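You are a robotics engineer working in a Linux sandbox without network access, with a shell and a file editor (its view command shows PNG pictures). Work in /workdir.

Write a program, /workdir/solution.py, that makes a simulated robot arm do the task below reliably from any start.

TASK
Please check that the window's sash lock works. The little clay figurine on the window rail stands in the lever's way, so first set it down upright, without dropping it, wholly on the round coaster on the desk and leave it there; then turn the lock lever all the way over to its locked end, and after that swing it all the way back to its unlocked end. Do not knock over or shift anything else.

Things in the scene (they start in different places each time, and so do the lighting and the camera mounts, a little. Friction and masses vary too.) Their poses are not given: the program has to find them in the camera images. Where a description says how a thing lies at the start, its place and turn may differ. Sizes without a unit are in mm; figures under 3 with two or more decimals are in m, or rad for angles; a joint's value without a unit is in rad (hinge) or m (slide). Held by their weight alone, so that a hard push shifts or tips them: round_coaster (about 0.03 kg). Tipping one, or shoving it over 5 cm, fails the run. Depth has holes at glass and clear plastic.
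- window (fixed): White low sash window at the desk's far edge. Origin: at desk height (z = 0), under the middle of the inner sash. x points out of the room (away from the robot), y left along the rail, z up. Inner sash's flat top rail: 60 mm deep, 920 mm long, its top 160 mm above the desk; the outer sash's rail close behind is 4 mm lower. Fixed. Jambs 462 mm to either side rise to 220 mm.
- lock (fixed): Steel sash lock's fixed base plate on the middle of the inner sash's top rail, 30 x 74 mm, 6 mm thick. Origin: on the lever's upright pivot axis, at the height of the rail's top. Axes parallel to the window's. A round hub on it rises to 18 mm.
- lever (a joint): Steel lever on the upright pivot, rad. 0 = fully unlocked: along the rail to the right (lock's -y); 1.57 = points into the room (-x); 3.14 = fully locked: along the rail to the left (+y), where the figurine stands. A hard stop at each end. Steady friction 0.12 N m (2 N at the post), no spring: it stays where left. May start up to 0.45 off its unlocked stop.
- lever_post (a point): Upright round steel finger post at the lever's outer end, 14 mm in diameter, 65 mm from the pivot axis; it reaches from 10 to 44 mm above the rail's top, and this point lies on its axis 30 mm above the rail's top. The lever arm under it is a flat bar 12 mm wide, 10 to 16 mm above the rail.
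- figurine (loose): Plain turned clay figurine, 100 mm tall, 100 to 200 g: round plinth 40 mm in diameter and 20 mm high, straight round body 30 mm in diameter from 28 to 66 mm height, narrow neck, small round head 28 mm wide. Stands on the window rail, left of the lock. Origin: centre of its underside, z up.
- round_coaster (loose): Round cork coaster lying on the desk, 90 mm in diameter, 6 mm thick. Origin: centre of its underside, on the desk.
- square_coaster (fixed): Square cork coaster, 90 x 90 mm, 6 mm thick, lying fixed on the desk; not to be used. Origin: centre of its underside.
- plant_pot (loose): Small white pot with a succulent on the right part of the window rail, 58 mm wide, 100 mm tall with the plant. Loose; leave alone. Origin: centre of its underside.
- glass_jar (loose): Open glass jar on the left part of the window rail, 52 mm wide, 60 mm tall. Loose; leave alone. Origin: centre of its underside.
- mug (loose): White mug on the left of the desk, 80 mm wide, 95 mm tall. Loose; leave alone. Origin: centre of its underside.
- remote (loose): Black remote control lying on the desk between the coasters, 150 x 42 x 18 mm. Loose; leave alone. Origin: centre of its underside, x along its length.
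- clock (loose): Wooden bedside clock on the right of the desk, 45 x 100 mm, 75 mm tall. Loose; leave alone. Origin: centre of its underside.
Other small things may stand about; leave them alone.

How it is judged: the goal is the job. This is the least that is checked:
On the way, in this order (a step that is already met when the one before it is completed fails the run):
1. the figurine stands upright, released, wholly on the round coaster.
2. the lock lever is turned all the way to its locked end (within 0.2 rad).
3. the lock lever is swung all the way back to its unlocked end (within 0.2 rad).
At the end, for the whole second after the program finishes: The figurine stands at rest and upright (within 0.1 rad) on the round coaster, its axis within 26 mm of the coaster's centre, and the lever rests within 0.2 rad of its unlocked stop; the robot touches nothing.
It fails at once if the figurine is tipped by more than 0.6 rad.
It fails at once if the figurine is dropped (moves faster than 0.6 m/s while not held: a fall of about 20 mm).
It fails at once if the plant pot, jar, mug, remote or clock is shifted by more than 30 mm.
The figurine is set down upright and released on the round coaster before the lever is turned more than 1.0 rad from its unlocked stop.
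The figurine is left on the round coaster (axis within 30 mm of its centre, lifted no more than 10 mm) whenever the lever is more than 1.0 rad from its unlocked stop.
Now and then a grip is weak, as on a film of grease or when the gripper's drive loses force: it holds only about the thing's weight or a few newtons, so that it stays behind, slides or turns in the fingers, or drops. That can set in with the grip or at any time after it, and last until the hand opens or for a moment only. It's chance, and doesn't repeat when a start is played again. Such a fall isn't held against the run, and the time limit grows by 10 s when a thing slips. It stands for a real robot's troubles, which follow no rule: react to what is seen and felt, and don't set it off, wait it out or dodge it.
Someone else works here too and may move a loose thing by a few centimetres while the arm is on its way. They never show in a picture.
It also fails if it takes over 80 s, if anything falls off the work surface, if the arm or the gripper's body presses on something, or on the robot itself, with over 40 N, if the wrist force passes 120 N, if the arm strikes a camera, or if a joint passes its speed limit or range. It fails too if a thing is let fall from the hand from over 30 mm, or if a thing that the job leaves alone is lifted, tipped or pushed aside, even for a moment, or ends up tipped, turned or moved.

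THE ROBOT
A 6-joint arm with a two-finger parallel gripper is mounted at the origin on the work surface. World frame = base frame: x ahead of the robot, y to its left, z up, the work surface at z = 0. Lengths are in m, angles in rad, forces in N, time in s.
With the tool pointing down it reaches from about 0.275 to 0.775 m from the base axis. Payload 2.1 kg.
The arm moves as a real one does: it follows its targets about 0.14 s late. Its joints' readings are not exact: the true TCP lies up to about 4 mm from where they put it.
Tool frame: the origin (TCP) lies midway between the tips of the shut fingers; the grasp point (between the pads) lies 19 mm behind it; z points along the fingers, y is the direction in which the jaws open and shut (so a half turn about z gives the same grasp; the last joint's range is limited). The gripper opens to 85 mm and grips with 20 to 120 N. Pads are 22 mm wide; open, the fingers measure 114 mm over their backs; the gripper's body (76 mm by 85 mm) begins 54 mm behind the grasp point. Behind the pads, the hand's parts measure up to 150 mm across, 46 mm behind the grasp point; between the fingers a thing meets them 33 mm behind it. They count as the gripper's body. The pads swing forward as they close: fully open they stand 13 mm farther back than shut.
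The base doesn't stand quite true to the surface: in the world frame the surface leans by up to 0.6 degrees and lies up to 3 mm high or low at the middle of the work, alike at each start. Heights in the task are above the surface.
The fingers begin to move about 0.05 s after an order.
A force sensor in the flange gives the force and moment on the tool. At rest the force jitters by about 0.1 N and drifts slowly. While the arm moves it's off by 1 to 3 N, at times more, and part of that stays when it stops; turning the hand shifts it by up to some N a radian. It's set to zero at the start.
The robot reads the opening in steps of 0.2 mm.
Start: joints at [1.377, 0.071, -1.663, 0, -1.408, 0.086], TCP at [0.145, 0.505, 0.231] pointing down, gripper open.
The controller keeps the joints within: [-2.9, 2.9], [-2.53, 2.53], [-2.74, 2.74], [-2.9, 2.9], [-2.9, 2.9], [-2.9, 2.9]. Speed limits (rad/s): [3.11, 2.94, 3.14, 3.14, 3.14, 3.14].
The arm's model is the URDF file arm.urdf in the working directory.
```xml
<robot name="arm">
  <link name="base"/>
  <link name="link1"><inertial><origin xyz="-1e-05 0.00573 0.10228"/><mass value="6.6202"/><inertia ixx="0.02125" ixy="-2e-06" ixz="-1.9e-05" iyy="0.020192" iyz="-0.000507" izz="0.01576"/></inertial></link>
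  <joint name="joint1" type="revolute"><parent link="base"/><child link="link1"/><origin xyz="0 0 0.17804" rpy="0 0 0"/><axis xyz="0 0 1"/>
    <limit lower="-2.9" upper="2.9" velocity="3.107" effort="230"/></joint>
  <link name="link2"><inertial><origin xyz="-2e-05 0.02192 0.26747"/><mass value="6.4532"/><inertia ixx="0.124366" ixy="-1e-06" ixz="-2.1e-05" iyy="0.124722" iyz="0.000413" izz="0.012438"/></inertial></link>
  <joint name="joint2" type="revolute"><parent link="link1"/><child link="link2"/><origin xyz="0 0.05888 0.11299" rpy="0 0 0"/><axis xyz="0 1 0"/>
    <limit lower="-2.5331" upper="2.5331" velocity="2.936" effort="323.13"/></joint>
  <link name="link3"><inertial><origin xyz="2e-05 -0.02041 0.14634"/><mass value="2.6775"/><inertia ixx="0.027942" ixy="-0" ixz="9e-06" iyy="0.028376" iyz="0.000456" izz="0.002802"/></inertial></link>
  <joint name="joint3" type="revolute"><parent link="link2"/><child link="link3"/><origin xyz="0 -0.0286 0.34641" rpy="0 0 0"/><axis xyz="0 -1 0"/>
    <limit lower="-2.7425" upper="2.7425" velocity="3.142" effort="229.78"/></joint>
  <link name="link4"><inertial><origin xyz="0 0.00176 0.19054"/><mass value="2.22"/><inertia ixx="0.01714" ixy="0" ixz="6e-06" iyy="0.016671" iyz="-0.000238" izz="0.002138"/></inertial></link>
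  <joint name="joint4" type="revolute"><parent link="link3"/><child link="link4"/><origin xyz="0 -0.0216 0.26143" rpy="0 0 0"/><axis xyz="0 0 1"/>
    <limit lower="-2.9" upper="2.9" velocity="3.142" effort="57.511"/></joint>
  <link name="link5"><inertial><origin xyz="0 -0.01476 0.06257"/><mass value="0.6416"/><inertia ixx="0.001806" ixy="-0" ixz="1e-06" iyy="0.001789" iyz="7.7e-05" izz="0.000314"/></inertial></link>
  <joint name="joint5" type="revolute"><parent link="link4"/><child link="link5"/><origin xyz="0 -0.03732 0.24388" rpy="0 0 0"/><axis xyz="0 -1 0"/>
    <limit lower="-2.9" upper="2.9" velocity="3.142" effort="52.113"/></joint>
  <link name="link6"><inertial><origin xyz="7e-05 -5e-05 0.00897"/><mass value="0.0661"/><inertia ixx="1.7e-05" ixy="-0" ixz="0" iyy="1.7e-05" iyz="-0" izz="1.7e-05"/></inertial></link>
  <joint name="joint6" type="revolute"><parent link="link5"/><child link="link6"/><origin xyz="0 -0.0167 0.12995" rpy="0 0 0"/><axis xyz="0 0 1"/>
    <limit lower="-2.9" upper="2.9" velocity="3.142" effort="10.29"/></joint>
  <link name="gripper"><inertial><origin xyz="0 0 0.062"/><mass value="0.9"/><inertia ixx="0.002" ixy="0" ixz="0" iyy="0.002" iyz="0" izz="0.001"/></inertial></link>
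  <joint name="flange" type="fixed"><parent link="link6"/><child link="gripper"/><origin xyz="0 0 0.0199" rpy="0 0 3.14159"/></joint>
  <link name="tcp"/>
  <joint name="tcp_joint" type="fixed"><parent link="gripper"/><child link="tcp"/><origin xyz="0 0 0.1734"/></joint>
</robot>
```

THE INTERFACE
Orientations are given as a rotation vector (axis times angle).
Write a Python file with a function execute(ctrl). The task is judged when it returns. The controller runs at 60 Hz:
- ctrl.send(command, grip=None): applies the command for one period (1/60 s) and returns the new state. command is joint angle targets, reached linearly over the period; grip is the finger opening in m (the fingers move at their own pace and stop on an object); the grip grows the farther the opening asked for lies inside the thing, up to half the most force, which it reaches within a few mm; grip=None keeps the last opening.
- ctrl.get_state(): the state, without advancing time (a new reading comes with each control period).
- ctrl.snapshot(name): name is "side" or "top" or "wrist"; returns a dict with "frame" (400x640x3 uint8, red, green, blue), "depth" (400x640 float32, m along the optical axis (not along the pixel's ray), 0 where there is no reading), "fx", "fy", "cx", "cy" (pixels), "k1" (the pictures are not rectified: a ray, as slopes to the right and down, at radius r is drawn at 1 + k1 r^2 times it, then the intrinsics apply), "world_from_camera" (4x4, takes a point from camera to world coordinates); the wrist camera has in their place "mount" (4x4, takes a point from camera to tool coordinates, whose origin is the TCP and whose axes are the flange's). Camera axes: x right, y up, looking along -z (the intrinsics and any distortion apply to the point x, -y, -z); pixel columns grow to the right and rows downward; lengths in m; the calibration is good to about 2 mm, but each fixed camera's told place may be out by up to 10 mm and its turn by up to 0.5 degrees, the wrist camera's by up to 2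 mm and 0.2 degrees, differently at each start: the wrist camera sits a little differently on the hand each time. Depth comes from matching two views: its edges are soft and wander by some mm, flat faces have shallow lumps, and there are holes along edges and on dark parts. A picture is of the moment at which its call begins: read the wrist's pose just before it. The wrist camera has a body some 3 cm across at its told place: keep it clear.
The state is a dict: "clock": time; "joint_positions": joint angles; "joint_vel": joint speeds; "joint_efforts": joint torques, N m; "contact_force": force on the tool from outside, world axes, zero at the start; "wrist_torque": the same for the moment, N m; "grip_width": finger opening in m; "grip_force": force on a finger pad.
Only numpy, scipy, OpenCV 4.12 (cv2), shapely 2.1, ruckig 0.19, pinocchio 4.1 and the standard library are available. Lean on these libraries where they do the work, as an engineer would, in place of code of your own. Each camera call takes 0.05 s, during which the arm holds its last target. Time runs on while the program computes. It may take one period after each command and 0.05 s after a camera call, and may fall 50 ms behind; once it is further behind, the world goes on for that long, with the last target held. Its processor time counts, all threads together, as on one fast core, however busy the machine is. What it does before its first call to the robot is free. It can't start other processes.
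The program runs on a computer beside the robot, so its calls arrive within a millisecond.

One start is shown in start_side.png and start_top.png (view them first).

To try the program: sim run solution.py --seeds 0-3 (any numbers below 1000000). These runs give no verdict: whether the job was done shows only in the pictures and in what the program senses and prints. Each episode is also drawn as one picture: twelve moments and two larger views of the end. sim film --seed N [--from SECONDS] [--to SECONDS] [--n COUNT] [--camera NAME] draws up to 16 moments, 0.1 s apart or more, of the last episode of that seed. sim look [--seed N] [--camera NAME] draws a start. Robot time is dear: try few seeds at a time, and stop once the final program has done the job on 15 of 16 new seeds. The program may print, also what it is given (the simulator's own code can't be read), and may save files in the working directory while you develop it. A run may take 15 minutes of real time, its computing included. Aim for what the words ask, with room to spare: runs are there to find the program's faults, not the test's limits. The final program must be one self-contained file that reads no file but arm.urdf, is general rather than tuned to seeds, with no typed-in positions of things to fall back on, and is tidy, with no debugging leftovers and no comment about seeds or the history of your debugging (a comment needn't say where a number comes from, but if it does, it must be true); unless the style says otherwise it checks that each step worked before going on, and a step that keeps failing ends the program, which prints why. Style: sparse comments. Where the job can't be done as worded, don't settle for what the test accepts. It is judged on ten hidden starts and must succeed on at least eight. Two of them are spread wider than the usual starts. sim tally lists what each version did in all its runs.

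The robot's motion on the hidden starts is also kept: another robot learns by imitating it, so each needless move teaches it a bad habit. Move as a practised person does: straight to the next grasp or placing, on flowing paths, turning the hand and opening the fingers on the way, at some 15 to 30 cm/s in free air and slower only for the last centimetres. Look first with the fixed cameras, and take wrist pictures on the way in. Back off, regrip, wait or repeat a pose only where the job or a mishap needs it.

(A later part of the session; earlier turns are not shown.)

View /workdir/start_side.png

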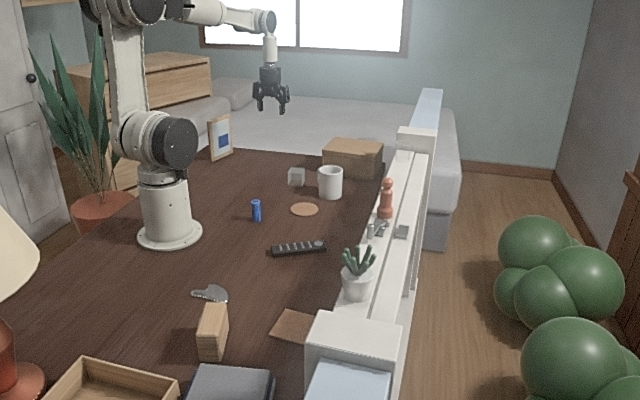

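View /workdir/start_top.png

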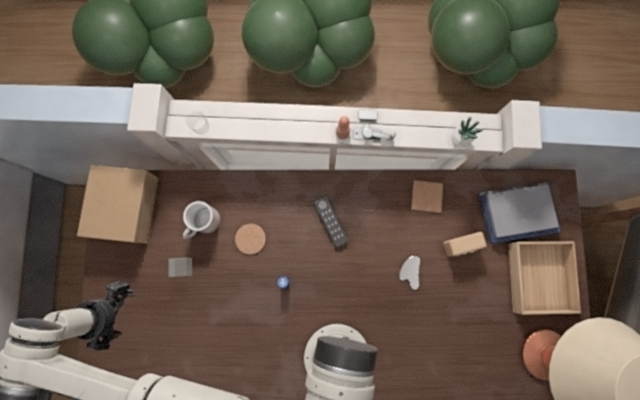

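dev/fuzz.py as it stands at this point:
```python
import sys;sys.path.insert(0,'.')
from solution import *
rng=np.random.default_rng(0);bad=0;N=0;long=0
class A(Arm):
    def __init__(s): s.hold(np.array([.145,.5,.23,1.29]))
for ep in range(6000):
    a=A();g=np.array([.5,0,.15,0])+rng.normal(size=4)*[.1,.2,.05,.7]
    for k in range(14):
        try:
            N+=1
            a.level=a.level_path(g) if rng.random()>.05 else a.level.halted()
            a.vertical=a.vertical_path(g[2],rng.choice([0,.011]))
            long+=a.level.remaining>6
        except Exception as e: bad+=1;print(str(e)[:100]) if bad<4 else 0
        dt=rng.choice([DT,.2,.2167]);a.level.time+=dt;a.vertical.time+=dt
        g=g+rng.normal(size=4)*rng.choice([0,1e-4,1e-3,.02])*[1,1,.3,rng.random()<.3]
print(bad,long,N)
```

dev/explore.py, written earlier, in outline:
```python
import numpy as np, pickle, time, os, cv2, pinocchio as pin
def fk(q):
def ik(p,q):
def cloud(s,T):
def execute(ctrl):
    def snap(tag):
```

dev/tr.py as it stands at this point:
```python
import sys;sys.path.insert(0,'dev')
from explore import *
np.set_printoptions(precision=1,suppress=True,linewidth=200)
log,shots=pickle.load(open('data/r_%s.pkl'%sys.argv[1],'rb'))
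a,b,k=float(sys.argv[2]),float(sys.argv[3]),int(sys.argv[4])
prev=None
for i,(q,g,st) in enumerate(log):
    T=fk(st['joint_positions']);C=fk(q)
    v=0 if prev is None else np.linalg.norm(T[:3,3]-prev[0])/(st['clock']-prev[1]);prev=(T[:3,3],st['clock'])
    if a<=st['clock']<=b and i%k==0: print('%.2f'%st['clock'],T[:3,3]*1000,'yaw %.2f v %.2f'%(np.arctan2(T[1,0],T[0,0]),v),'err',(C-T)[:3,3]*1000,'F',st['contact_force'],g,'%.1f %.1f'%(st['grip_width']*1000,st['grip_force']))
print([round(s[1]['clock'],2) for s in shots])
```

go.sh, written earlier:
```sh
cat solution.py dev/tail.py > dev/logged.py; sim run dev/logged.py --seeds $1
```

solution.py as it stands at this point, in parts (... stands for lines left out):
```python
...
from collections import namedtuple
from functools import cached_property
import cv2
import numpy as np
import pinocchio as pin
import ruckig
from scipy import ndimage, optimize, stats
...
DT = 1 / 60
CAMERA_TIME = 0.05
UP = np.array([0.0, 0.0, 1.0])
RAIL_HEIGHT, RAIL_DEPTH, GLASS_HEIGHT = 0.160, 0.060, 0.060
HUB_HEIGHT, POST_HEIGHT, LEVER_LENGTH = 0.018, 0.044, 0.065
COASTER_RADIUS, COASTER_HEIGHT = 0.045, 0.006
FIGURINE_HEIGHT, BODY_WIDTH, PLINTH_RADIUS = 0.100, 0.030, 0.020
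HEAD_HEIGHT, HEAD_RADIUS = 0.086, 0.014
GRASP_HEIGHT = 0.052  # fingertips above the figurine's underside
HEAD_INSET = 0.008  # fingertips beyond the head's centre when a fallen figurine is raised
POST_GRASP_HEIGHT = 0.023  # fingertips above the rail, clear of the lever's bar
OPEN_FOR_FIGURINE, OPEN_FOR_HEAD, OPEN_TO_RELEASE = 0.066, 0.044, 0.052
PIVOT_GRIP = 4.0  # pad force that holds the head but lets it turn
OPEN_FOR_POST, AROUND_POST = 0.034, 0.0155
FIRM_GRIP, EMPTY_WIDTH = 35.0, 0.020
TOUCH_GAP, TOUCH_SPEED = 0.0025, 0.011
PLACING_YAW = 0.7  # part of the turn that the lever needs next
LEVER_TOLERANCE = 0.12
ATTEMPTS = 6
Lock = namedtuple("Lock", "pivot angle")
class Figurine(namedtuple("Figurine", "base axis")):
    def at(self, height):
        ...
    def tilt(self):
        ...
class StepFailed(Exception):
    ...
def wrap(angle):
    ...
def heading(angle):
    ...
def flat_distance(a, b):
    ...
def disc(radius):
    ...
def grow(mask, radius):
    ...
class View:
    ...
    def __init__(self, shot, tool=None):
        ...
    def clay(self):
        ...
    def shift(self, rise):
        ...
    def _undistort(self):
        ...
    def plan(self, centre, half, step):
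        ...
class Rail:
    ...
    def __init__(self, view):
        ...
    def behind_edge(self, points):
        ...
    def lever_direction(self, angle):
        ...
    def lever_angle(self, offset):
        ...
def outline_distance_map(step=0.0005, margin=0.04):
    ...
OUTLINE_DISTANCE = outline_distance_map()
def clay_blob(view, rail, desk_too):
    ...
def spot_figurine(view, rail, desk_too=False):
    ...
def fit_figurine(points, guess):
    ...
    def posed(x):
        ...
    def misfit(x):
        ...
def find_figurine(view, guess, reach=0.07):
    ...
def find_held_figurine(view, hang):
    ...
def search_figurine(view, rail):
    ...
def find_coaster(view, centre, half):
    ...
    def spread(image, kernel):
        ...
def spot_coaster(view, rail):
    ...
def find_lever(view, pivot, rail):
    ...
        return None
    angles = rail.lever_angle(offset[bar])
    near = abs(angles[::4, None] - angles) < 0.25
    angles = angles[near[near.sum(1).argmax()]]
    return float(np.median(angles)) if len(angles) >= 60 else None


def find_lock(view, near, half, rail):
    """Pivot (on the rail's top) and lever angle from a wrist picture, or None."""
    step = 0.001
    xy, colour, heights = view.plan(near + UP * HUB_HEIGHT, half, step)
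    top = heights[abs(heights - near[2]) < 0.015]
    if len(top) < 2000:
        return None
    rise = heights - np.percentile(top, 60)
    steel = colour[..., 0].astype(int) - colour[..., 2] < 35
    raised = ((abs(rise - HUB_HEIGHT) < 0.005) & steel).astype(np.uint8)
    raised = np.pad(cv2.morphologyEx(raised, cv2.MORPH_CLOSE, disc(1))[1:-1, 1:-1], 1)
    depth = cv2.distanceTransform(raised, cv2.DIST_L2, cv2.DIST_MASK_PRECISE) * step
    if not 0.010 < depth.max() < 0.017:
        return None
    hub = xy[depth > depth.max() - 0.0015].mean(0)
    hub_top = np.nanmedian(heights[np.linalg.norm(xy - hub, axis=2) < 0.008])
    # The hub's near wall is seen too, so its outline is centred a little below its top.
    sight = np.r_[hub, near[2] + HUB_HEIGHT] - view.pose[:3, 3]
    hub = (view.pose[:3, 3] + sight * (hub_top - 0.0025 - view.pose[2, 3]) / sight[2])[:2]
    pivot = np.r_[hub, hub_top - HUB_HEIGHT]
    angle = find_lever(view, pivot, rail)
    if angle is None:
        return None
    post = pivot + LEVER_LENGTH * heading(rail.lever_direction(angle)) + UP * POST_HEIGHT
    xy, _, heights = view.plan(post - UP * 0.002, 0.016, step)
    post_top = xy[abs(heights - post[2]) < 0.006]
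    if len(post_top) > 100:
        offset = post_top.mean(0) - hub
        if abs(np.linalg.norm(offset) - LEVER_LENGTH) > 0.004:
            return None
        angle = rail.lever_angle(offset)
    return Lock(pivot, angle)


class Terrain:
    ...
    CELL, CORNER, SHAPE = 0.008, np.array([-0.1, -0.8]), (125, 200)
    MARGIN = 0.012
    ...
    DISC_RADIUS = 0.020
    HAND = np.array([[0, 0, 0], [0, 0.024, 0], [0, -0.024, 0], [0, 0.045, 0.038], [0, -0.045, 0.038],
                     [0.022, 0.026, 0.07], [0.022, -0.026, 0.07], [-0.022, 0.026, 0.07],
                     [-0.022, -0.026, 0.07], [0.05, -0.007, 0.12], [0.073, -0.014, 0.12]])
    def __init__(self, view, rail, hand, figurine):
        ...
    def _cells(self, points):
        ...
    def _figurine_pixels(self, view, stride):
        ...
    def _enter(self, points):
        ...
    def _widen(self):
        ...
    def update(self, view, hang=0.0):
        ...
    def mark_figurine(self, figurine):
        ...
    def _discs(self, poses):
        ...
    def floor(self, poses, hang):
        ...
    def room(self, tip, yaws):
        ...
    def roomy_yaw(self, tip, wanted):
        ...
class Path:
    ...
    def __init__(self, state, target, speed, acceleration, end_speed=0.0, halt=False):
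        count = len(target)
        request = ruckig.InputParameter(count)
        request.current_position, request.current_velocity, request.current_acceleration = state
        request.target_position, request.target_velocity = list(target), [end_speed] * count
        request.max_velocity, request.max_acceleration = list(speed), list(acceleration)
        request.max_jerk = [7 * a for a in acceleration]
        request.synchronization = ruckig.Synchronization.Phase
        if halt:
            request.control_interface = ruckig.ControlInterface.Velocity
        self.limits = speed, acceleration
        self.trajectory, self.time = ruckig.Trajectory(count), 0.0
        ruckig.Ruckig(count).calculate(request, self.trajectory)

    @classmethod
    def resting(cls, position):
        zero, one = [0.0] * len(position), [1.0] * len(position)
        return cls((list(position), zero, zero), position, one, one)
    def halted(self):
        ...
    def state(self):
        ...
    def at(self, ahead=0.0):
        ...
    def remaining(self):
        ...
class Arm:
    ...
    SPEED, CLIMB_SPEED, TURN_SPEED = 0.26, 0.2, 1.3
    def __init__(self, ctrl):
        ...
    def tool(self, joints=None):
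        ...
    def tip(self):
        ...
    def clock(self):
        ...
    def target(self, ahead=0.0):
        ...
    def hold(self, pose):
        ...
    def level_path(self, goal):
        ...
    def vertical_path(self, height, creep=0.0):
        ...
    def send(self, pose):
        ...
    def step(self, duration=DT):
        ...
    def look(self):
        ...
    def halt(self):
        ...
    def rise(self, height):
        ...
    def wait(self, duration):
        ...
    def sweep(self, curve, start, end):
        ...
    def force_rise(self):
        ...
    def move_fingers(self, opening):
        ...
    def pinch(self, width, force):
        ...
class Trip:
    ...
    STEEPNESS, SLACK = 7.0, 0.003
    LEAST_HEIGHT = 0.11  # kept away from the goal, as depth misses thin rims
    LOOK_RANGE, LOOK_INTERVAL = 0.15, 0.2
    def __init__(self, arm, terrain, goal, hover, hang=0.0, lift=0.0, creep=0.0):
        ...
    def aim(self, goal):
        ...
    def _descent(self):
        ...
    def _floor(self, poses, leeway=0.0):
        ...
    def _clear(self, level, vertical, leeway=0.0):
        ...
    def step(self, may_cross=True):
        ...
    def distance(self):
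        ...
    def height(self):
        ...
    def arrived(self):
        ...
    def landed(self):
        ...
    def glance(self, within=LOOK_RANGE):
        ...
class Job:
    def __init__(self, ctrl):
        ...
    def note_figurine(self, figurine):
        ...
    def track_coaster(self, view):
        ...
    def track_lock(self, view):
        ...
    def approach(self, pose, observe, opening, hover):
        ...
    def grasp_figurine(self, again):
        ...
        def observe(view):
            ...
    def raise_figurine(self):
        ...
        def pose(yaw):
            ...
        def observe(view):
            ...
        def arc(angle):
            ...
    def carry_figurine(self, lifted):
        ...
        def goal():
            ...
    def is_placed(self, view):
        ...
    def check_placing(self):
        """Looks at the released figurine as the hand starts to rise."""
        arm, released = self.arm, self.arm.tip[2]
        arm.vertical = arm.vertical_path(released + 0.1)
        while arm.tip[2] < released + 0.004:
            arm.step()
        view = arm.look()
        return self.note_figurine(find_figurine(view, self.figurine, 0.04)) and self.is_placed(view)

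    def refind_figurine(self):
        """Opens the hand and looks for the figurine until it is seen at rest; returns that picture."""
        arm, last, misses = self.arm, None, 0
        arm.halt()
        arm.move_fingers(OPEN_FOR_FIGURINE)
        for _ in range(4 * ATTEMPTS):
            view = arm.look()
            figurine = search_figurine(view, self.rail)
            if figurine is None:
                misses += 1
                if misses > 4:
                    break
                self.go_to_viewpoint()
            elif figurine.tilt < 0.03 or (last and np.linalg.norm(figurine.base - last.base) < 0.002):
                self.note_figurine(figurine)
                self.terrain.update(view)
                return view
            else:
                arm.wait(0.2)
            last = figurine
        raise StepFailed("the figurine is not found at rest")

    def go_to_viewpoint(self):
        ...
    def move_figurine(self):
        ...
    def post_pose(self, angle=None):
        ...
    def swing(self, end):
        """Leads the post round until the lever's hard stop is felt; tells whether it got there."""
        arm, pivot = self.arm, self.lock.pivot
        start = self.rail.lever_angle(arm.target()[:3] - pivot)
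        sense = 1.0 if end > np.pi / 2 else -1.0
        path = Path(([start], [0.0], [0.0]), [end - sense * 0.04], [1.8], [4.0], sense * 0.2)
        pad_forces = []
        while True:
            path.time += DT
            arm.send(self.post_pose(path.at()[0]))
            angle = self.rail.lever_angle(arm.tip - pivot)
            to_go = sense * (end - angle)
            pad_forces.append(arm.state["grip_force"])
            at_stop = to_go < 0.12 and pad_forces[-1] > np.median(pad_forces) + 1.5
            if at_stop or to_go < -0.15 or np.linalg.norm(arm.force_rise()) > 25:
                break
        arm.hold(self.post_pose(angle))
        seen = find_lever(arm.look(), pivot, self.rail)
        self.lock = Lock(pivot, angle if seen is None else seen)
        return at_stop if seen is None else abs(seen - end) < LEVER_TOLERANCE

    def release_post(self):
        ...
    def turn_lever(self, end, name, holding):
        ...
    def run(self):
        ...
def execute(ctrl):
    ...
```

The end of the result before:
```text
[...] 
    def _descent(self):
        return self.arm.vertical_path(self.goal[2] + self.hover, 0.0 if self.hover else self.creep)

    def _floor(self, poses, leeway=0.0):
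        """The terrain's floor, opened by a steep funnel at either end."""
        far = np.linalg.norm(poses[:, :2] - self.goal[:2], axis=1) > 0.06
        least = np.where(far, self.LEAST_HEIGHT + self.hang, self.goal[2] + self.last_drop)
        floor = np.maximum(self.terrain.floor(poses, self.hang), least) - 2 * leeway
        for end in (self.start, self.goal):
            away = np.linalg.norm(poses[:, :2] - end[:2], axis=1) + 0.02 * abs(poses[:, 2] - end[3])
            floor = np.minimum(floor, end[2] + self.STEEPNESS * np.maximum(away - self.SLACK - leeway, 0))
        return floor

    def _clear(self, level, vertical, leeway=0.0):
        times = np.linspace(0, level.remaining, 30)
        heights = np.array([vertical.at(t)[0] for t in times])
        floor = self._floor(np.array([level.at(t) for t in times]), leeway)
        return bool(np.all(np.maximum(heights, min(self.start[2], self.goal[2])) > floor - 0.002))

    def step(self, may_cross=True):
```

```bash
cd /workdir; python3 - <<'E'
s=open('solution.py').read()
a="""        ruckig.Ruckig(count).calculate(request, self.trajectory)
"""
assert a in s
s=s.replace(a,"""        try:
            ruckig.Ruckig(count).calculate(request, self.trajectory)
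        except ruckig.RuckigError:
            request.synchronization = ruckig.Synchronization.No
            ruckig.Ruckig(count).calculate(request, self.trajectory)
""")
open('solution.py','w').write(s)
E
python3 dev/fuzz.py; sim run solution.py --seeds 100-107 | cut -c1-200
```

```text
0 0 84000
seed 100: ran (16.4 s, 0.05 s of it while the program computed)
  peaks (forces smoothed over 0.04 s; joint_speed as a share of its limit): {'wrist_N': 14.67, 'joint_speed': 0.62}
  printed:
    The figurine stands on the round coaster, 0 mm from its centre.
    The lever reached its locked end, at 3.16 rad.
    The lever rests at its unlocked end, at 0.01 rad.
seed 101: ran (16.25 s)
  peaks (forces smoothed over 0.04 s; joint_speed as a share of its limit): {'wrist_N': 15.95, 'joint_speed': 0.62}
  printed:
    The figurine stands on the round coaster, 1 mm from its centre.
    The lever reached its locked end, at 3.14 rad.
    The lever rests at its unlocked end, at 0.01 rad.
seed 102: ran (16.38 s)
  peaks (forces smoothed over 0.04 s; joint_speed as a share of its limit): {'wrist_N': 14.67, 'joint_speed': 0.63}; upsets: ['round_coaster was moved 26 mm at 4.8 s']
  printed:
    The figurine stands on the round coaster, 0 mm from its centre.
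    The lever reached its locked end, at 3.15 rad.
    The lever rests at its unlocked end, at 0.02 rad.
seed 103: ran (16.9 s)
  peaks (forces smoothed over 0.04 s; joint_speed as a share of its limit): {'wrist_N': 12.27, 'joint_speed': 0.62}; upsets: ['round_coaster was moved 18 mm at 5.4 s']
  printed:
    The figurine stands on the round coaster, 2 mm from its centre.
    The lever reached its locked end, at 3.11 rad.
    The lever rests at its unlocked end, at 0.01 rad.
seed 104: ran (17.97 s)
  peaks (forces smoothed over 0.04 s; joint_speed as a share of its limit): {'wrist_N': 13.88, 'joint_speed': 0.62}
  printed:
    The figurine stands on the round coaster, 1 mm from its centre.
    The lever reached its locked end, at 3.18 rad.
    The lever rests at its unlocked end, at 0.01 rad.
seed 105: ran (18.17 s)
  peaks (forces smoothed over 0.04 s; joint_speed as a share of its limit): {'wrist_N': 14.12, 'joint_speed': 0.62}; upsets: ['round_coaster was moved 29 mm at 5.7 s']
  printed:
    The figurine stands on the round coaster, 2 mm from its centre.
    The lever reached its locked end, at 3.04 rad.
    The lever rests at its unlocked end, at -0.00 rad.
seed 106: ran (17.25 s)
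  peaks (forces smoothed over 0.04 s; joint_speed as a share of its limit): {'wrist_N': 13.87, 'joint_speed': 0.62}
  printed:
    The figurine stands on the round coaster, 1 mm from its centre.
    The lever reached its locked end, at 3.14 rad.
    The lever rests at its unlocked end, at 0.01 rad.
seed 107: ran (16.47 s)
  peaks (forces smoothed over 0.04 s; joint_speed as a share of its limit): {'wrist_N': 13.67, 'joint_speed': 0.62}
  printed:
    The figurine stands on the round coaster, 1 mm from its centre.
    The lever reached its locked end, at 3.12 rad.
    The lever rests at its unlocked end, at -0.01 rad.
seed 100 drawn, picture: /workdir/pics/film_65_100.png
seed 101 drawn, picture: /workdir/pics/film_65_101.png
seed 102 drawn, picture: /workdir/pics/film_65_102.png
seed 103 drawn, picture: /workdir/pics/film_65_103.png
seed 104 drawn, picture: /workdir/pics/film_65_104.png
seed 105 drawn, picture: /workdir/pics/film_65_105.png
seed 106 drawn, picture: /workdir/pics/film_65_106.png
seed 107 drawn, picture: /workdir/pics/film_65_107.png
8 run
```

```bash
cd /workdir; sh dev/go.sh 105 | cut -c1-150 | tee /tmp/o; N=$(grep -o 'r_[0-9a-f]*' /tmp/o | head -1); cat > dev/t6.py <<'E'
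import sys;sys.path.insert(0,'.');sys.path.insert(0,'dev')
from solution import *
from explore import fk
import pickle,glob
np.set_printoptions(precision=4,suppress=True,linewidth=200)
ims=[]
for f in [sys.argv[1]]+['data/r_%s.pkl'%n for n in('8da9','6f0e','fe3e','514d')]:
    log,shots=pickle.load(open(f,'rb'));r=Rail(View(shots[0][2]))
    V=[View(w,fk(st['joint_positions'])) for n,st,w in shots[-3:]]
    tip=V[2].tool[:3,3];near=np.r_[(tip+.065*heading(r.yaw+np.pi/2))[:2],.164]
    L=find_lock(V[2],near,.04,r);print(f,L)
    for v in V[:2]:
        l=find_lock(v,L.pivot,.04,r);print('  hand',r.lever_angle(v.tool[:3,3]-L.pivot),'bar',find_lever(v,L.pivot,r),'own',l)
    if not ims:
      for v in V:
        c=cv2.applyColorMap(np.clip((v.points[...,2]-.16)/.05*255,0,255).astype('u1'),cv2.COLORMAP_TURBO)
        ims.append(np.vstack([v.frame[...,::-1],c]))
cv2.imwrite('pics/m.png',np.hstack(ims))
E
python3 dev/t6.py data/$N.pkl
```

View /workdir/pics/m.png

```text
seed 105: ran (21.38 s)
  peaks (forces smoothed over 0.04 s; joint_speed as a share of its limit): {'wrist_N': 12.94, 'joint_speed': 0.62}; upsets: ['round_coaster was moved
  printed:
    The figurine slipped or was missed; looking for it.
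    The figurine slipped or was missed; looking for it.
    The figurine stands on the round coaster, 2 mm from its centre.
    The lever reached its locked end, at 3.06 rad.
    The lever rests at its unlocked end, at 0.00 rad.
    data/r_5334.pkl gaps [] min held width 0.027251
seed 105 drawn, picture: /workdir/pics/film_66_105.png
1 run
data/r_5334.pkl Lock(pivot=array([ 0.6177, -0.0357,  0.1628]), angle=np.float64(0.010550041623114126))
  hand 3.12212505951977 bar 3.0484951865884566 own Lock(pivot=array([ 0.6141, -0.0372,  0.163 ]), angle=np.float64(3.1255855301110125))
  hand 0.01182372496113615 bar -0.0024375798005911165 own Lock(pivot=array([ 0.6175, -0.0357,  0.1632]), angle=np.float64(-0.01953190621042289))
data/r_8da9.pkl Lock(pivot=array([ 0.5939, -0.1394,  0.1639]), angle=np.float64(0.015993329761823105))
  hand 3.1775262282248784 bar 3.218660428885013 own Lock(pivot=array([ 0.5966, -0.1379,  0.1635]), angle=np.float64(3.1296725039877797))
  hand -0.02551843079164584 bar 0.013406687046702892 own None
data/r_6f0e.pkl Lock(pivot=array([ 0.6222, -0.0047,  0.1629]), angle=np.float64(0.003022025643726778))
  hand 3.1392324574442814 bar 3.108560648577444 own Lock(pivot=array([ 0.6207, -0.0084,  0.1629]), angle=np.float64(3.1346648159269943))
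  hand -0.004437232191335738 bar -0.001288647079588312 own None
data/r_fe3e.pkl Lock(pivot=array([0.6292, 0.0462, 0.1667]), angle=np.float64(0.00267802785215121))
  hand 3.1344303207399165 bar 3.091245029731196 own Lock(pivot=array([0.6276, 0.0453, 0.1662]), angle=np.float64(3.126082955575826))
  hand -0.00697913955720697 bar 0.0008895435448215139 own None
data/r_514d.pkl Lock(pivot=array([ 0.622 , -0.1341,  0.1623]), angle=np.float64(-0.005595304122908651))
  hand 3.1711868606517846 bar 3.2080153358771257 own Lock(pivot=array([ 0.6247, -0.1328,  0.1622]), angle=np.float64(3.1290290443275497))
  hand -0.03892033245509019 bar -0.005423140454022146 own Lock(pivot=array([ 0.6222, -0.1339,  0.1624]), angle=np.float64(-0.00902940178061673))
```

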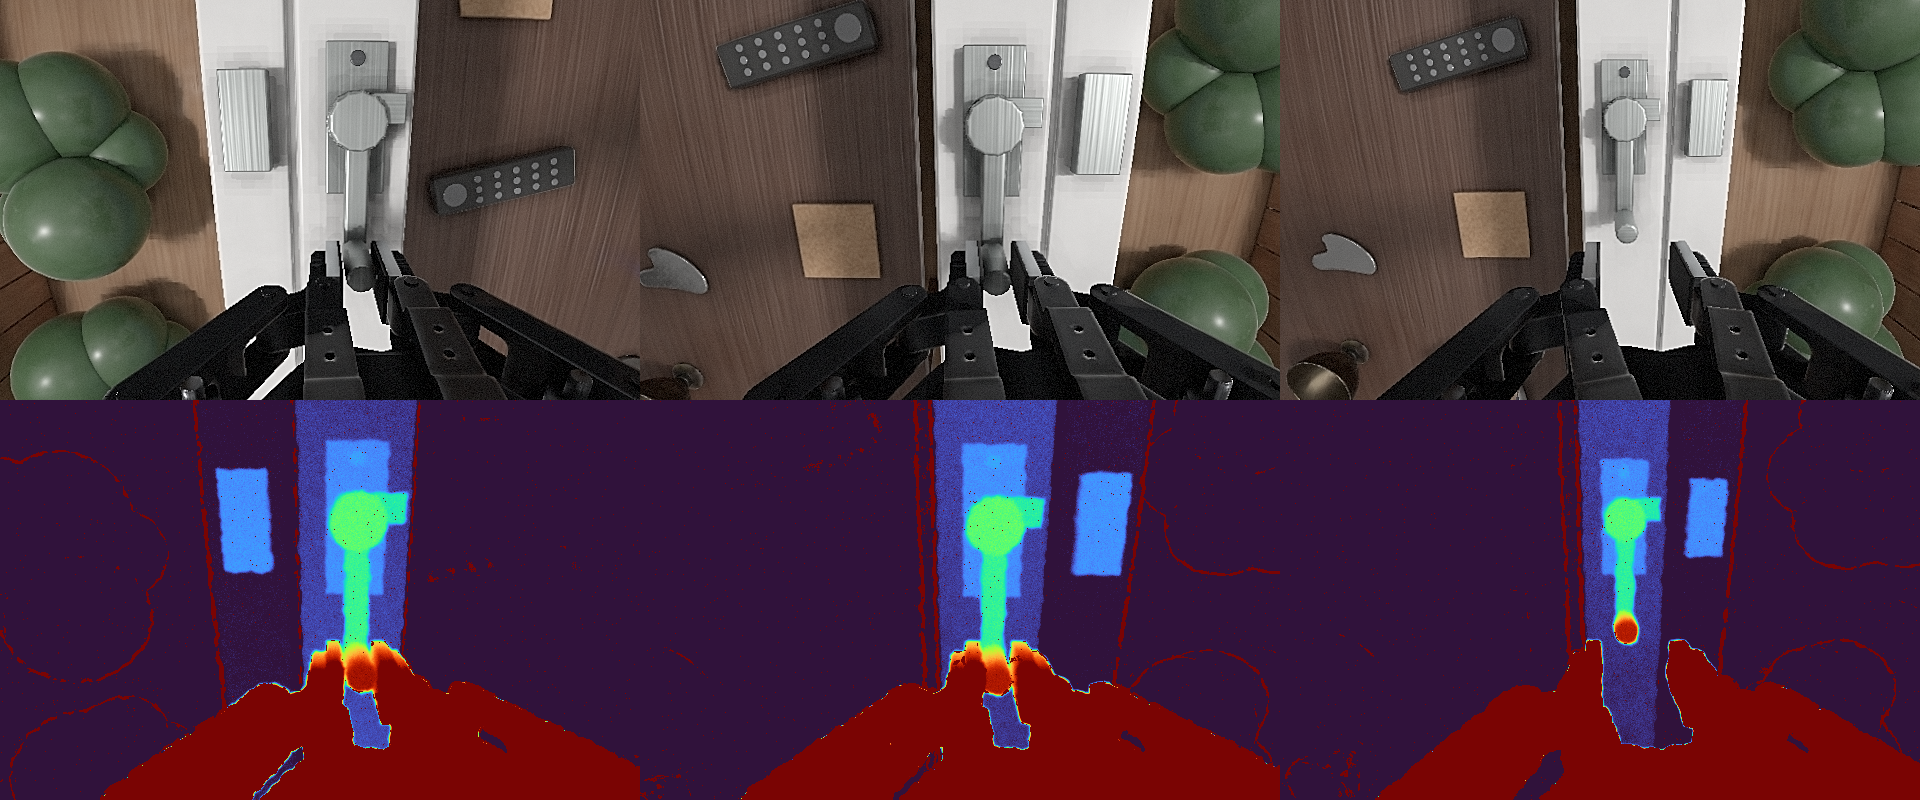

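```bash
cd /workdir; python3 dev/tr.py 5334 3.5 7.2 3 | cut -d' ' -f1-7,20- | awk '{print $1,$4,$(NF-2),$(NF-1),$NF}' | paste - - - ; python3 - <<'E'
s=open('solution.py').read()
def rep(a,b):
    global s
    assert a in s,a
    s=s.replace(a,b)
rep('''def find_lock(view, near, half, rail):
    """Pivot (on the rail's top) and lever angle from a wrist picture, or None."""
''','''def find_pivot(view, near, half):
    """The foot of the lever's axis on the rail's top, from the round hub, or None."""
''')
rep('''    pivot = np.r_[hub, hub_top - HUB_HEIGHT]
    angle = find_lever(view, pivot, rail)
''','''    return np.r_[hub, hub_top - HUB_HEIGHT]


def find_lock(view, near, half, rail):
    """Pivot and lever angle from a wrist picture that shows the post free, or None."""
    pivot = find_pivot(view, near, half)
    angle = None if pivot is None else find_lever(view, pivot, rail)
''')
rep("0.002, 0.016, step)","0.002, 0.016, 0.001)")
rep("post_top.mean(0) - hub","post_top.mean(0) - pivot[:2]")
rep("""        seen = find_lever(arm.look(), pivot, self.rail)
""","""        view = arm.look()
        pivot_seen = find_pivot(view, pivot, 0.04)  # afresh, so that the camera's mounting error cancels
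        seen = None if pivot_seen is None else find_lever(view, pivot_seen, self.rail)
""")
open('solution.py','w').write(s)
E
```

```text
3.52 217.4] 0.0 66.0 0.0	3.57 216.8] 0.0 62.5 0.0	3.62 216.6] 0.0 55.4 0.0
3.67 216.6] 0.0 47.9 0.0	3.72 216.5] 0.0 40.3 0.0	3.77 216.4] yaw 0.25 1.5
3.82 216.6] 0.0 27.5 58.3	3.87 216.7] 0.0 27.5 58.4	3.92 216.7] 0.0 27.5 58.4
3.97 216.6] 0.0 27.3 60.5	4.02 216.5] 0.0 27.3 59.9	4.07 216.6] 0.066 29.1 16.0
4.12 217.8] 0.066 32.7 0.0	4.17 220.9] 0.066 40.1 0.0	4.22 225.6] 0.066 47.4 0.0
4.27 231.6] 0.066 54.7 0.0	4.32 238. 0.066 62.1 0.0	4.42 249.6] 0.066 66.0 0.0
4.52 255.7] 0.066 66.0 0.0	4.57 256.7] 0.066 66.0 0.0	4.62 257.1] 0.066 66.0 0.0
4.72 257.2] 0.066 66.0 0.0	4.77 256.7] 0.066 66.0 0.0	4.82 254.8] 0.066 66.0 0.0
4.92 246.2] 0.066 66.0 0.0	4.97 240.7] 0.066 66.0 0.0	5.02 234.9] 0.066 66.0 0.0
5.12 224.2] 0.066 66.0 0.0	5.17 220.7] 0.066 66.0 0.0	5.22 218.6] 0.066 66.0 0.0
5.27 217.6] 0.0 66.0 0.0	5.32 217.3] 0.0 60.2 0.0	5.37 217.1] 0.0 52.9 0.0
5.42 216.9] 0.0 45.3 0.0	5.47 216.7] 0.0 37.8 0.0	5.52 216.6] 0.0 30.2 0.1
5.57 216.9] 0.0 27.5 58.2	5.62 216.8] 0.0 27.5 58.5	5.67 216.8] 0.0 27.5 58.5
5.72 216.7] 0.0 27.3 60.2	5.77 216.7] 0.0 27.3 59.6	5.82 217.1] 0.0 28.2 35.6
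5.87 218.7] 0.066 28.4 29.0	5.92 222.3] 0.066 32.1 0.0	5.97 227.7] 0.066 39.4 0.0
6.02 234.2] 0.066 46.7 0.0	6.07 241. 0.066 54.0 0.0	6.12 247.4] 0.066 61.4 0.0
6.17 252.7] 0.066 65.7 0.0	6.32 259.9] 0.70 66.0 0.0	6.37 260.1] 0.066 66.0 0.0
6.42 260. 0.066 66.0 0.0	6.52 254.5] 0.066 66.0 0.0	6.57 249.4] 0.066 66.0 0.0
6.62 243.4] 0.066 66.0 0.0	6.72 230.1] 0.066 66.0 0.0	6.77 224.7] 0.066 66.0 0.0
6.82 220.6] 0.066 66.0 0.0	6.87 218. 0.0 66.0 0.0	6.92 216.7] 0.0 64.6 0.0
6.97 216.3] 0.0 57.7 0.0	7.02 216.1] 0.0 50.4 0.0	7.07 216. 0.0 42.8 0.0
7.12 216. 0.0 35.3 0.0	7.17 216. 0.0 28.2 42.6	[0.0, 2.78, 16.38, 19.05, 20.03]
```

```bash
cd /workdir; sim run solution.py --seeds 200-207 | grep -v -E "printed:|drawn" | sed 's/(forces.*limit)//' | cut -c1-170
```

```text
seed 200: ran (16.35 s)
  peaks : {'wrist_N': 13.96, 'joint_speed': 0.62}
    The figurine stands on the round coaster, 1 mm from its centre.
    The lever reached its locked end, at 3.14 rad.
    The lever rests at its unlocked end, at 0.00 rad.
seed 201: ran (15.98 s)
  peaks : {'wrist_N': 16.02, 'joint_speed': 0.62}
    The figurine stands on the round coaster, 1 mm from its centre.
    The lever reached its locked end, at 3.16 rad.
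    The lever rests at its unlocked end, at 0.01 rad.
seed 202: ran (16.92 s)
  peaks : {'wrist_N': 16.43, 'joint_speed': 0.62}
    The figurine stands on the round coaster, 0 mm from its centre.
    The lever reached its locked end, at 3.14 rad.
    The lever rests at its unlocked end, at 0.01 rad.
seed 203: ran (16.93 s)
  peaks : {'wrist_N': 14.58, 'joint_speed': 0.62}; upsets: ['round_coaster was moved 23 mm at 5.1 s']
    The figurine stands on the round coaster, 0 mm from its centre.
    The lever reached its locked end, at 3.16 rad.
    The lever rests at its unlocked end, at 0.01 rad.
seed 204: ran (18.28 s)
  peaks : {'wrist_N': 14.6, 'joint_speed': 0.62}
    The figurine stands on the round coaster, 1 mm from its centre.
    The lever reached its locked end, at 3.15 rad.
    The lever rests at its unlocked end, at -0.00 rad.
seed 205: ran (16.62 s)
  peaks : {'wrist_N': 13.17, 'joint_speed': 0.62}; upsets: ['round_coaster was moved 21 mm at 5.1 s']
    The figurine stands on the round coaster, 0 mm from its centre.
    The lever reached its locked end, at 3.15 rad.
    The lever rests at its unlocked end, at 0.01 rad.
seed 206: ran (16.65 s)
  peaks : {'wrist_N': 14.87, 'joint_speed': 0.62}; upsets: ['round_coaster was moved 22 mm at 5.4 s']
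    The figurine stands on the round coaster, 0 mm from its centre.
    The lever reached its locked end, at 3.15 rad.
    The lever rests at its unlocked end, at 0.00 rad.
seed 207: ran (16.5 s)
  peaks : {'wrist_N': 13.32, 'joint_speed': 0.62}; upsets: ['round_coaster was moved 16 mm at 5.1 s']
    The figurine stands on the round coaster, 1 mm from its centre.
    The lever reached its locked end, at 3.16 rad.
    The lever rests at its unlocked end, at 0.02 rad.
8 run
```

```bash
cd /workdir; sim run solution.py --seeds 208-215 | grep -v -E "printed:|drawn" | sed 's/(forces.*limit)//' | cut -c1-170; python3 - <<'E'
import cv2,glob,numpy as np
ims=[]
for s in range(200,216):
    im=cv2.imread(glob.glob('pics/film_*_%d.png'%s)[0])
    a=cv2.resize(im[:225,:300],(300,225));b=im[450:675,900:];c=cv2.resize(im[675:,600:],(300,225))
    t=np.hstack([a,b]);cv2.putText(t,str(s),(5,215),0,.7,(0,255,255),2);ims.append(t)
ims+=[np.zeros_like(ims[0])]*2
cv2.imwrite('pics/m.png',np.vstack([np.hstack(ims[i:i+3]) for i in range(0,18,3)]))
E
sim tally | tail -30
```

View /workdir/pics/m.png

```text
seed 208: ran (16.9 s)
  peaks : {'wrist_N': 11.7, 'joint_speed': 0.62}
    The figurine stands on the round coaster, 1 mm from its centre.
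    The lever reached its locked end, at 3.14 rad.
    The lever rests at its unlocked end, at -0.00 rad.
seed 209: ran (17.77 s)
  peaks : {'wrist_N': 13.98, 'joint_speed': 0.62}
    The figurine stands on the round coaster, 1 mm from its centre.
    The lever reached its locked end, at 3.15 rad.
    The lever rests at its unlocked end, at 0.00 rad.
seed 210: ran (18.12 s)
  peaks : {'wrist_N': 14.54, 'joint_speed': 0.62}; upsets: ['round_coaster was moved 23 mm at 5.8 s']
    The figurine stands on the round coaster, 1 mm from its centre.
    The lever reached its locked end, at 3.16 rad.
    The lever rests at its unlocked end, at 0.01 rad.
seed 211: ran (19.7 s)
  peaks : {'wrist_N': 12.22, 'joint_speed': 0.62}; upsets: ['round_coaster was moved 22 mm at 7.6 s']
    The figurine slipped or was missed; looking for it.
    The figurine stands on the round coaster, 0 mm from its centre.
    The lever reached its locked end, at 3.14 rad.
    The lever rests at its unlocked end, at 0.00 rad.
seed 212: ran (18.09 s, 0.06 s of it while the program computed)
  peaks : {'wrist_N': 11.94, 'joint_speed': 0.62}
    The figurine stands on the round coaster, 1 mm from its centre.
    The lever reached its locked end, at 3.14 rad.
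    The lever rests at its unlocked end, at -0.00 rad.
seed 213: ran (16.1 s)
  peaks : {'wrist_N': 14.59, 'joint_speed': 0.62}
    The figurine stands on the round coaster, 0 mm from its centre.
    The lever reached its locked end, at 3.16 rad.
    The lever rests at its unlocked end, at 0.02 rad.
seed 214: ran (16.53 s)
  peaks : {'wrist_N': 15.96, 'joint_speed': 0.63}; upsets: ['round_coaster was moved 24 mm at 5.1 s']
    The figurine stands on the round coaster, 1 mm from its centre.
    The lever reached its locked end, at 3.15 rad.
    The lever rests at its unlocked end, at 0.01 rad.
seed 215: ran (17.42 s)
  peaks : {'wrist_N': 16.4, 'joint_speed': 0.62}; upsets: ['round_coaster was moved 25 mm at 5.5 s']
    The figurine stands on the round coaster, 1 mm from its centre.
    The lever reached its locked end, at 3.13 rad.
    The lever rests at its unlocked end, at -0.00 rad.
8 run
versions 1-6: 42 runs
version 7, dev/faked.py: 1 runs, on seeds 20; peak wrist force 14 N, highest fall 0 mm, largest shift of a thing to be left alone 0 mm
version 8, dev/faked.py: 1 runs, on seeds 21; peak wrist force 13 N, highest fall 0 mm, largest shift of a thing to be left alone 0 mm
version 9, dev/faked.py: 2 runs, on seeds 22-23; peak wrist force 12 N, highest fall 172 mm, largest shift of a thing to be left alone 0 mm
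version 10, dev/faked.py: 2 runs, on seeds 22-23; peak wrist force 16 N, highest fall 147 mm, largest shift of a thing to be left alone 0 mm
version 11, dev/faked.py: 2 runs, on seeds 23-24; peak wrist force 12 N, highest fall 136 mm, largest shift of a thing to be left alone 0 mm
version 12, dev/faked2.py: 2 runs, on seeds 25-26; peak wrist force 120 N, highest fall 126 mm, largest shift of a thing to be left alone 0 mm
version 13, dev/faked.py: 2 runs, on seeds 27-28; peak wrist force 32 N, highest fall 559 mm, largest shift of a thing to be left alone 0 mm
version 14, dev/faked2.py: 1 runs, on seeds 25; peak wrist force 14 N, highest fall 0 mm, largest shift of a thing to be left alone 0 mm
version 15, dev/faked.py: 2 runs, on seeds 29-30; peak wrist force 13 N, highest fall 0 mm, largest shift of a thing to be left alone 0 mm
version 16, solution.py: 8 runs, on seeds 100-107; peak wrist force 16 N, highest fall 0 mm, largest shift of a thing to be left alone 0 mm
version 17, dev/logged.py: 1 runs, on seeds 105; peak wrist force 13 N, highest fall 0 mm, largest shift of a thing to be left alone 0 mm
version 18, solution.py as it stands: 16 runs, on seeds 200-215; peak wrist force 16 N, highest fall 0 mm, largest shift of a thing to be left alone 0 mm
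```

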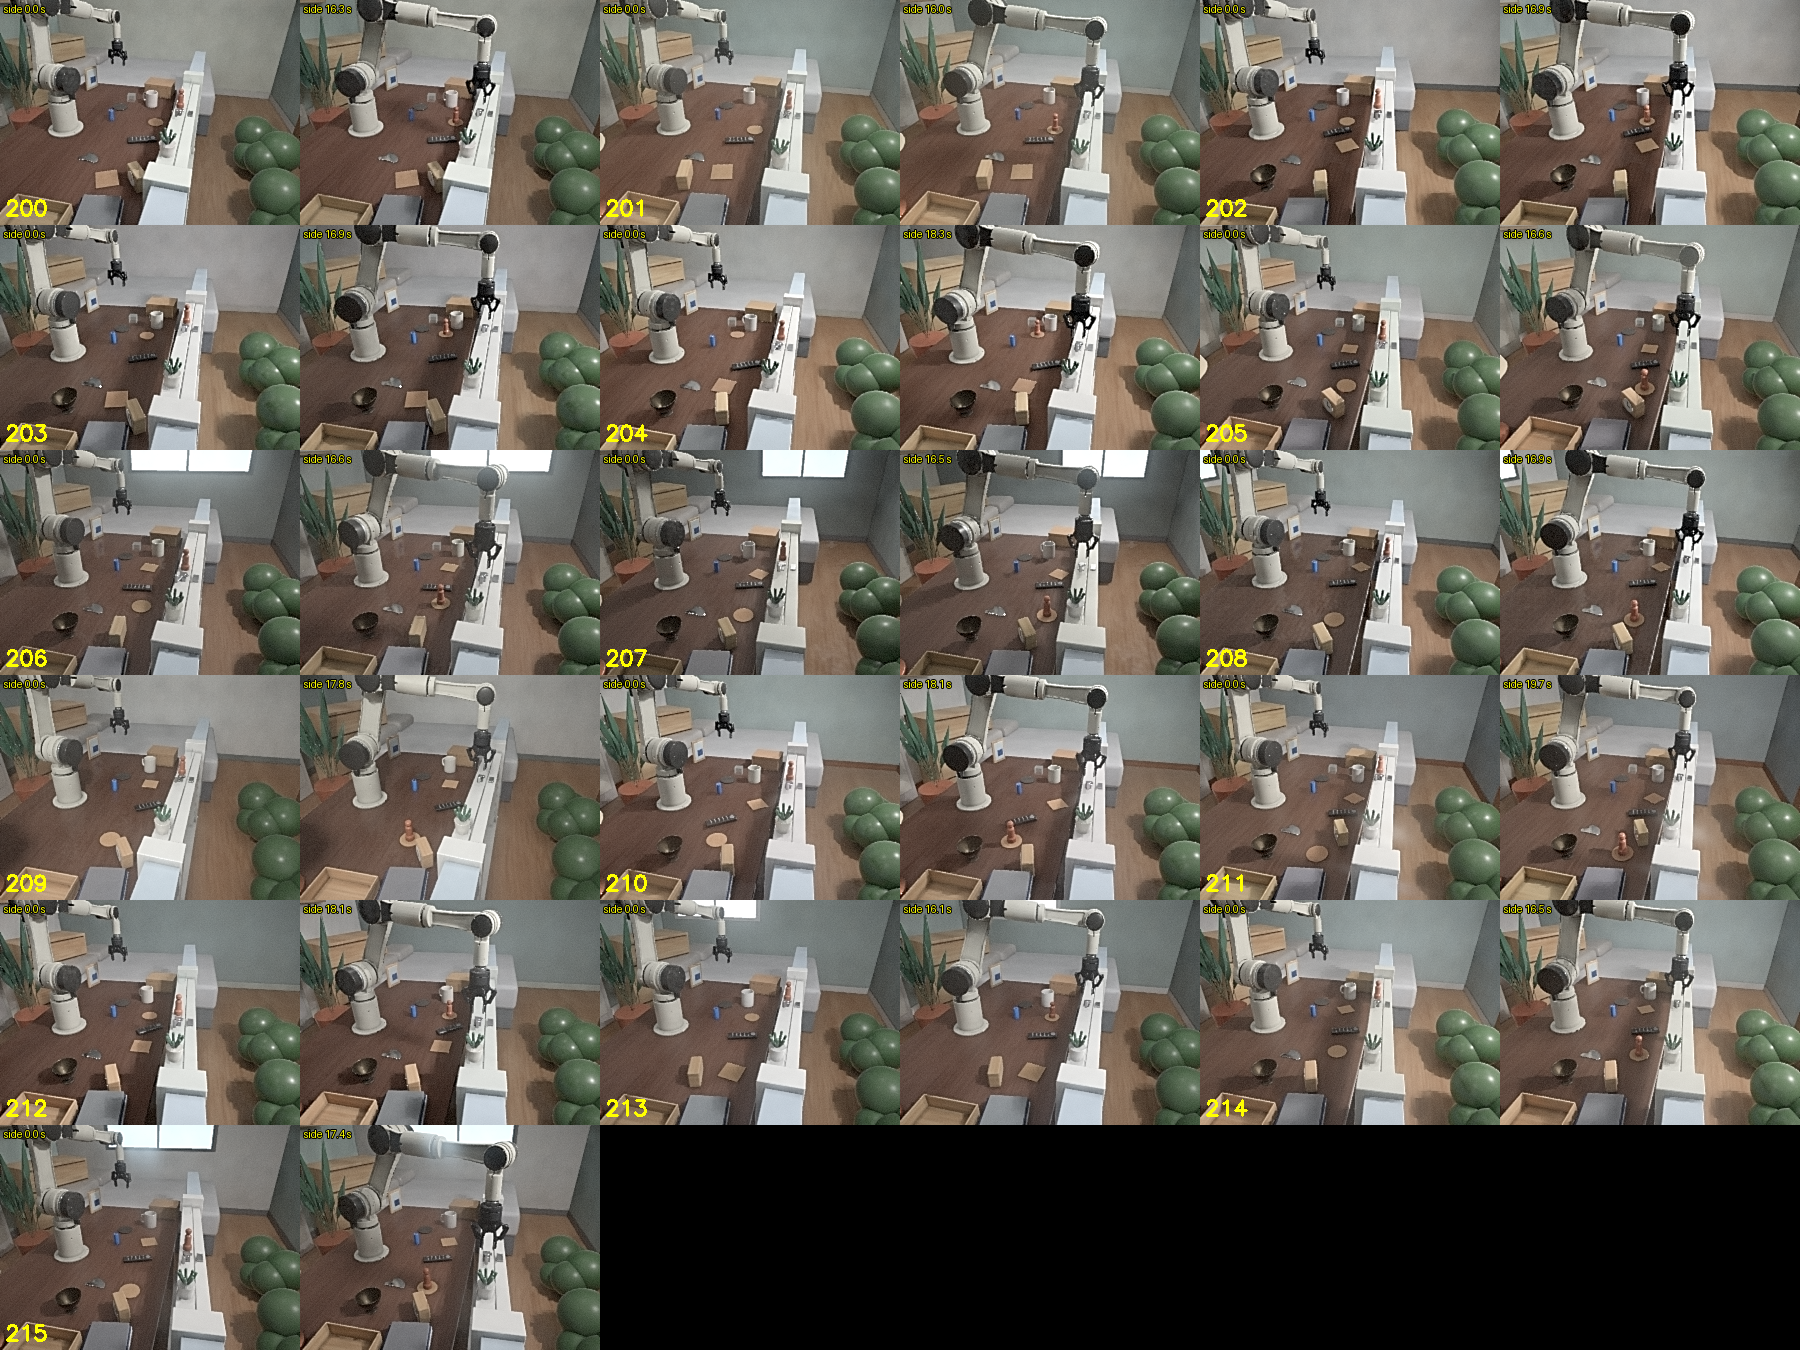

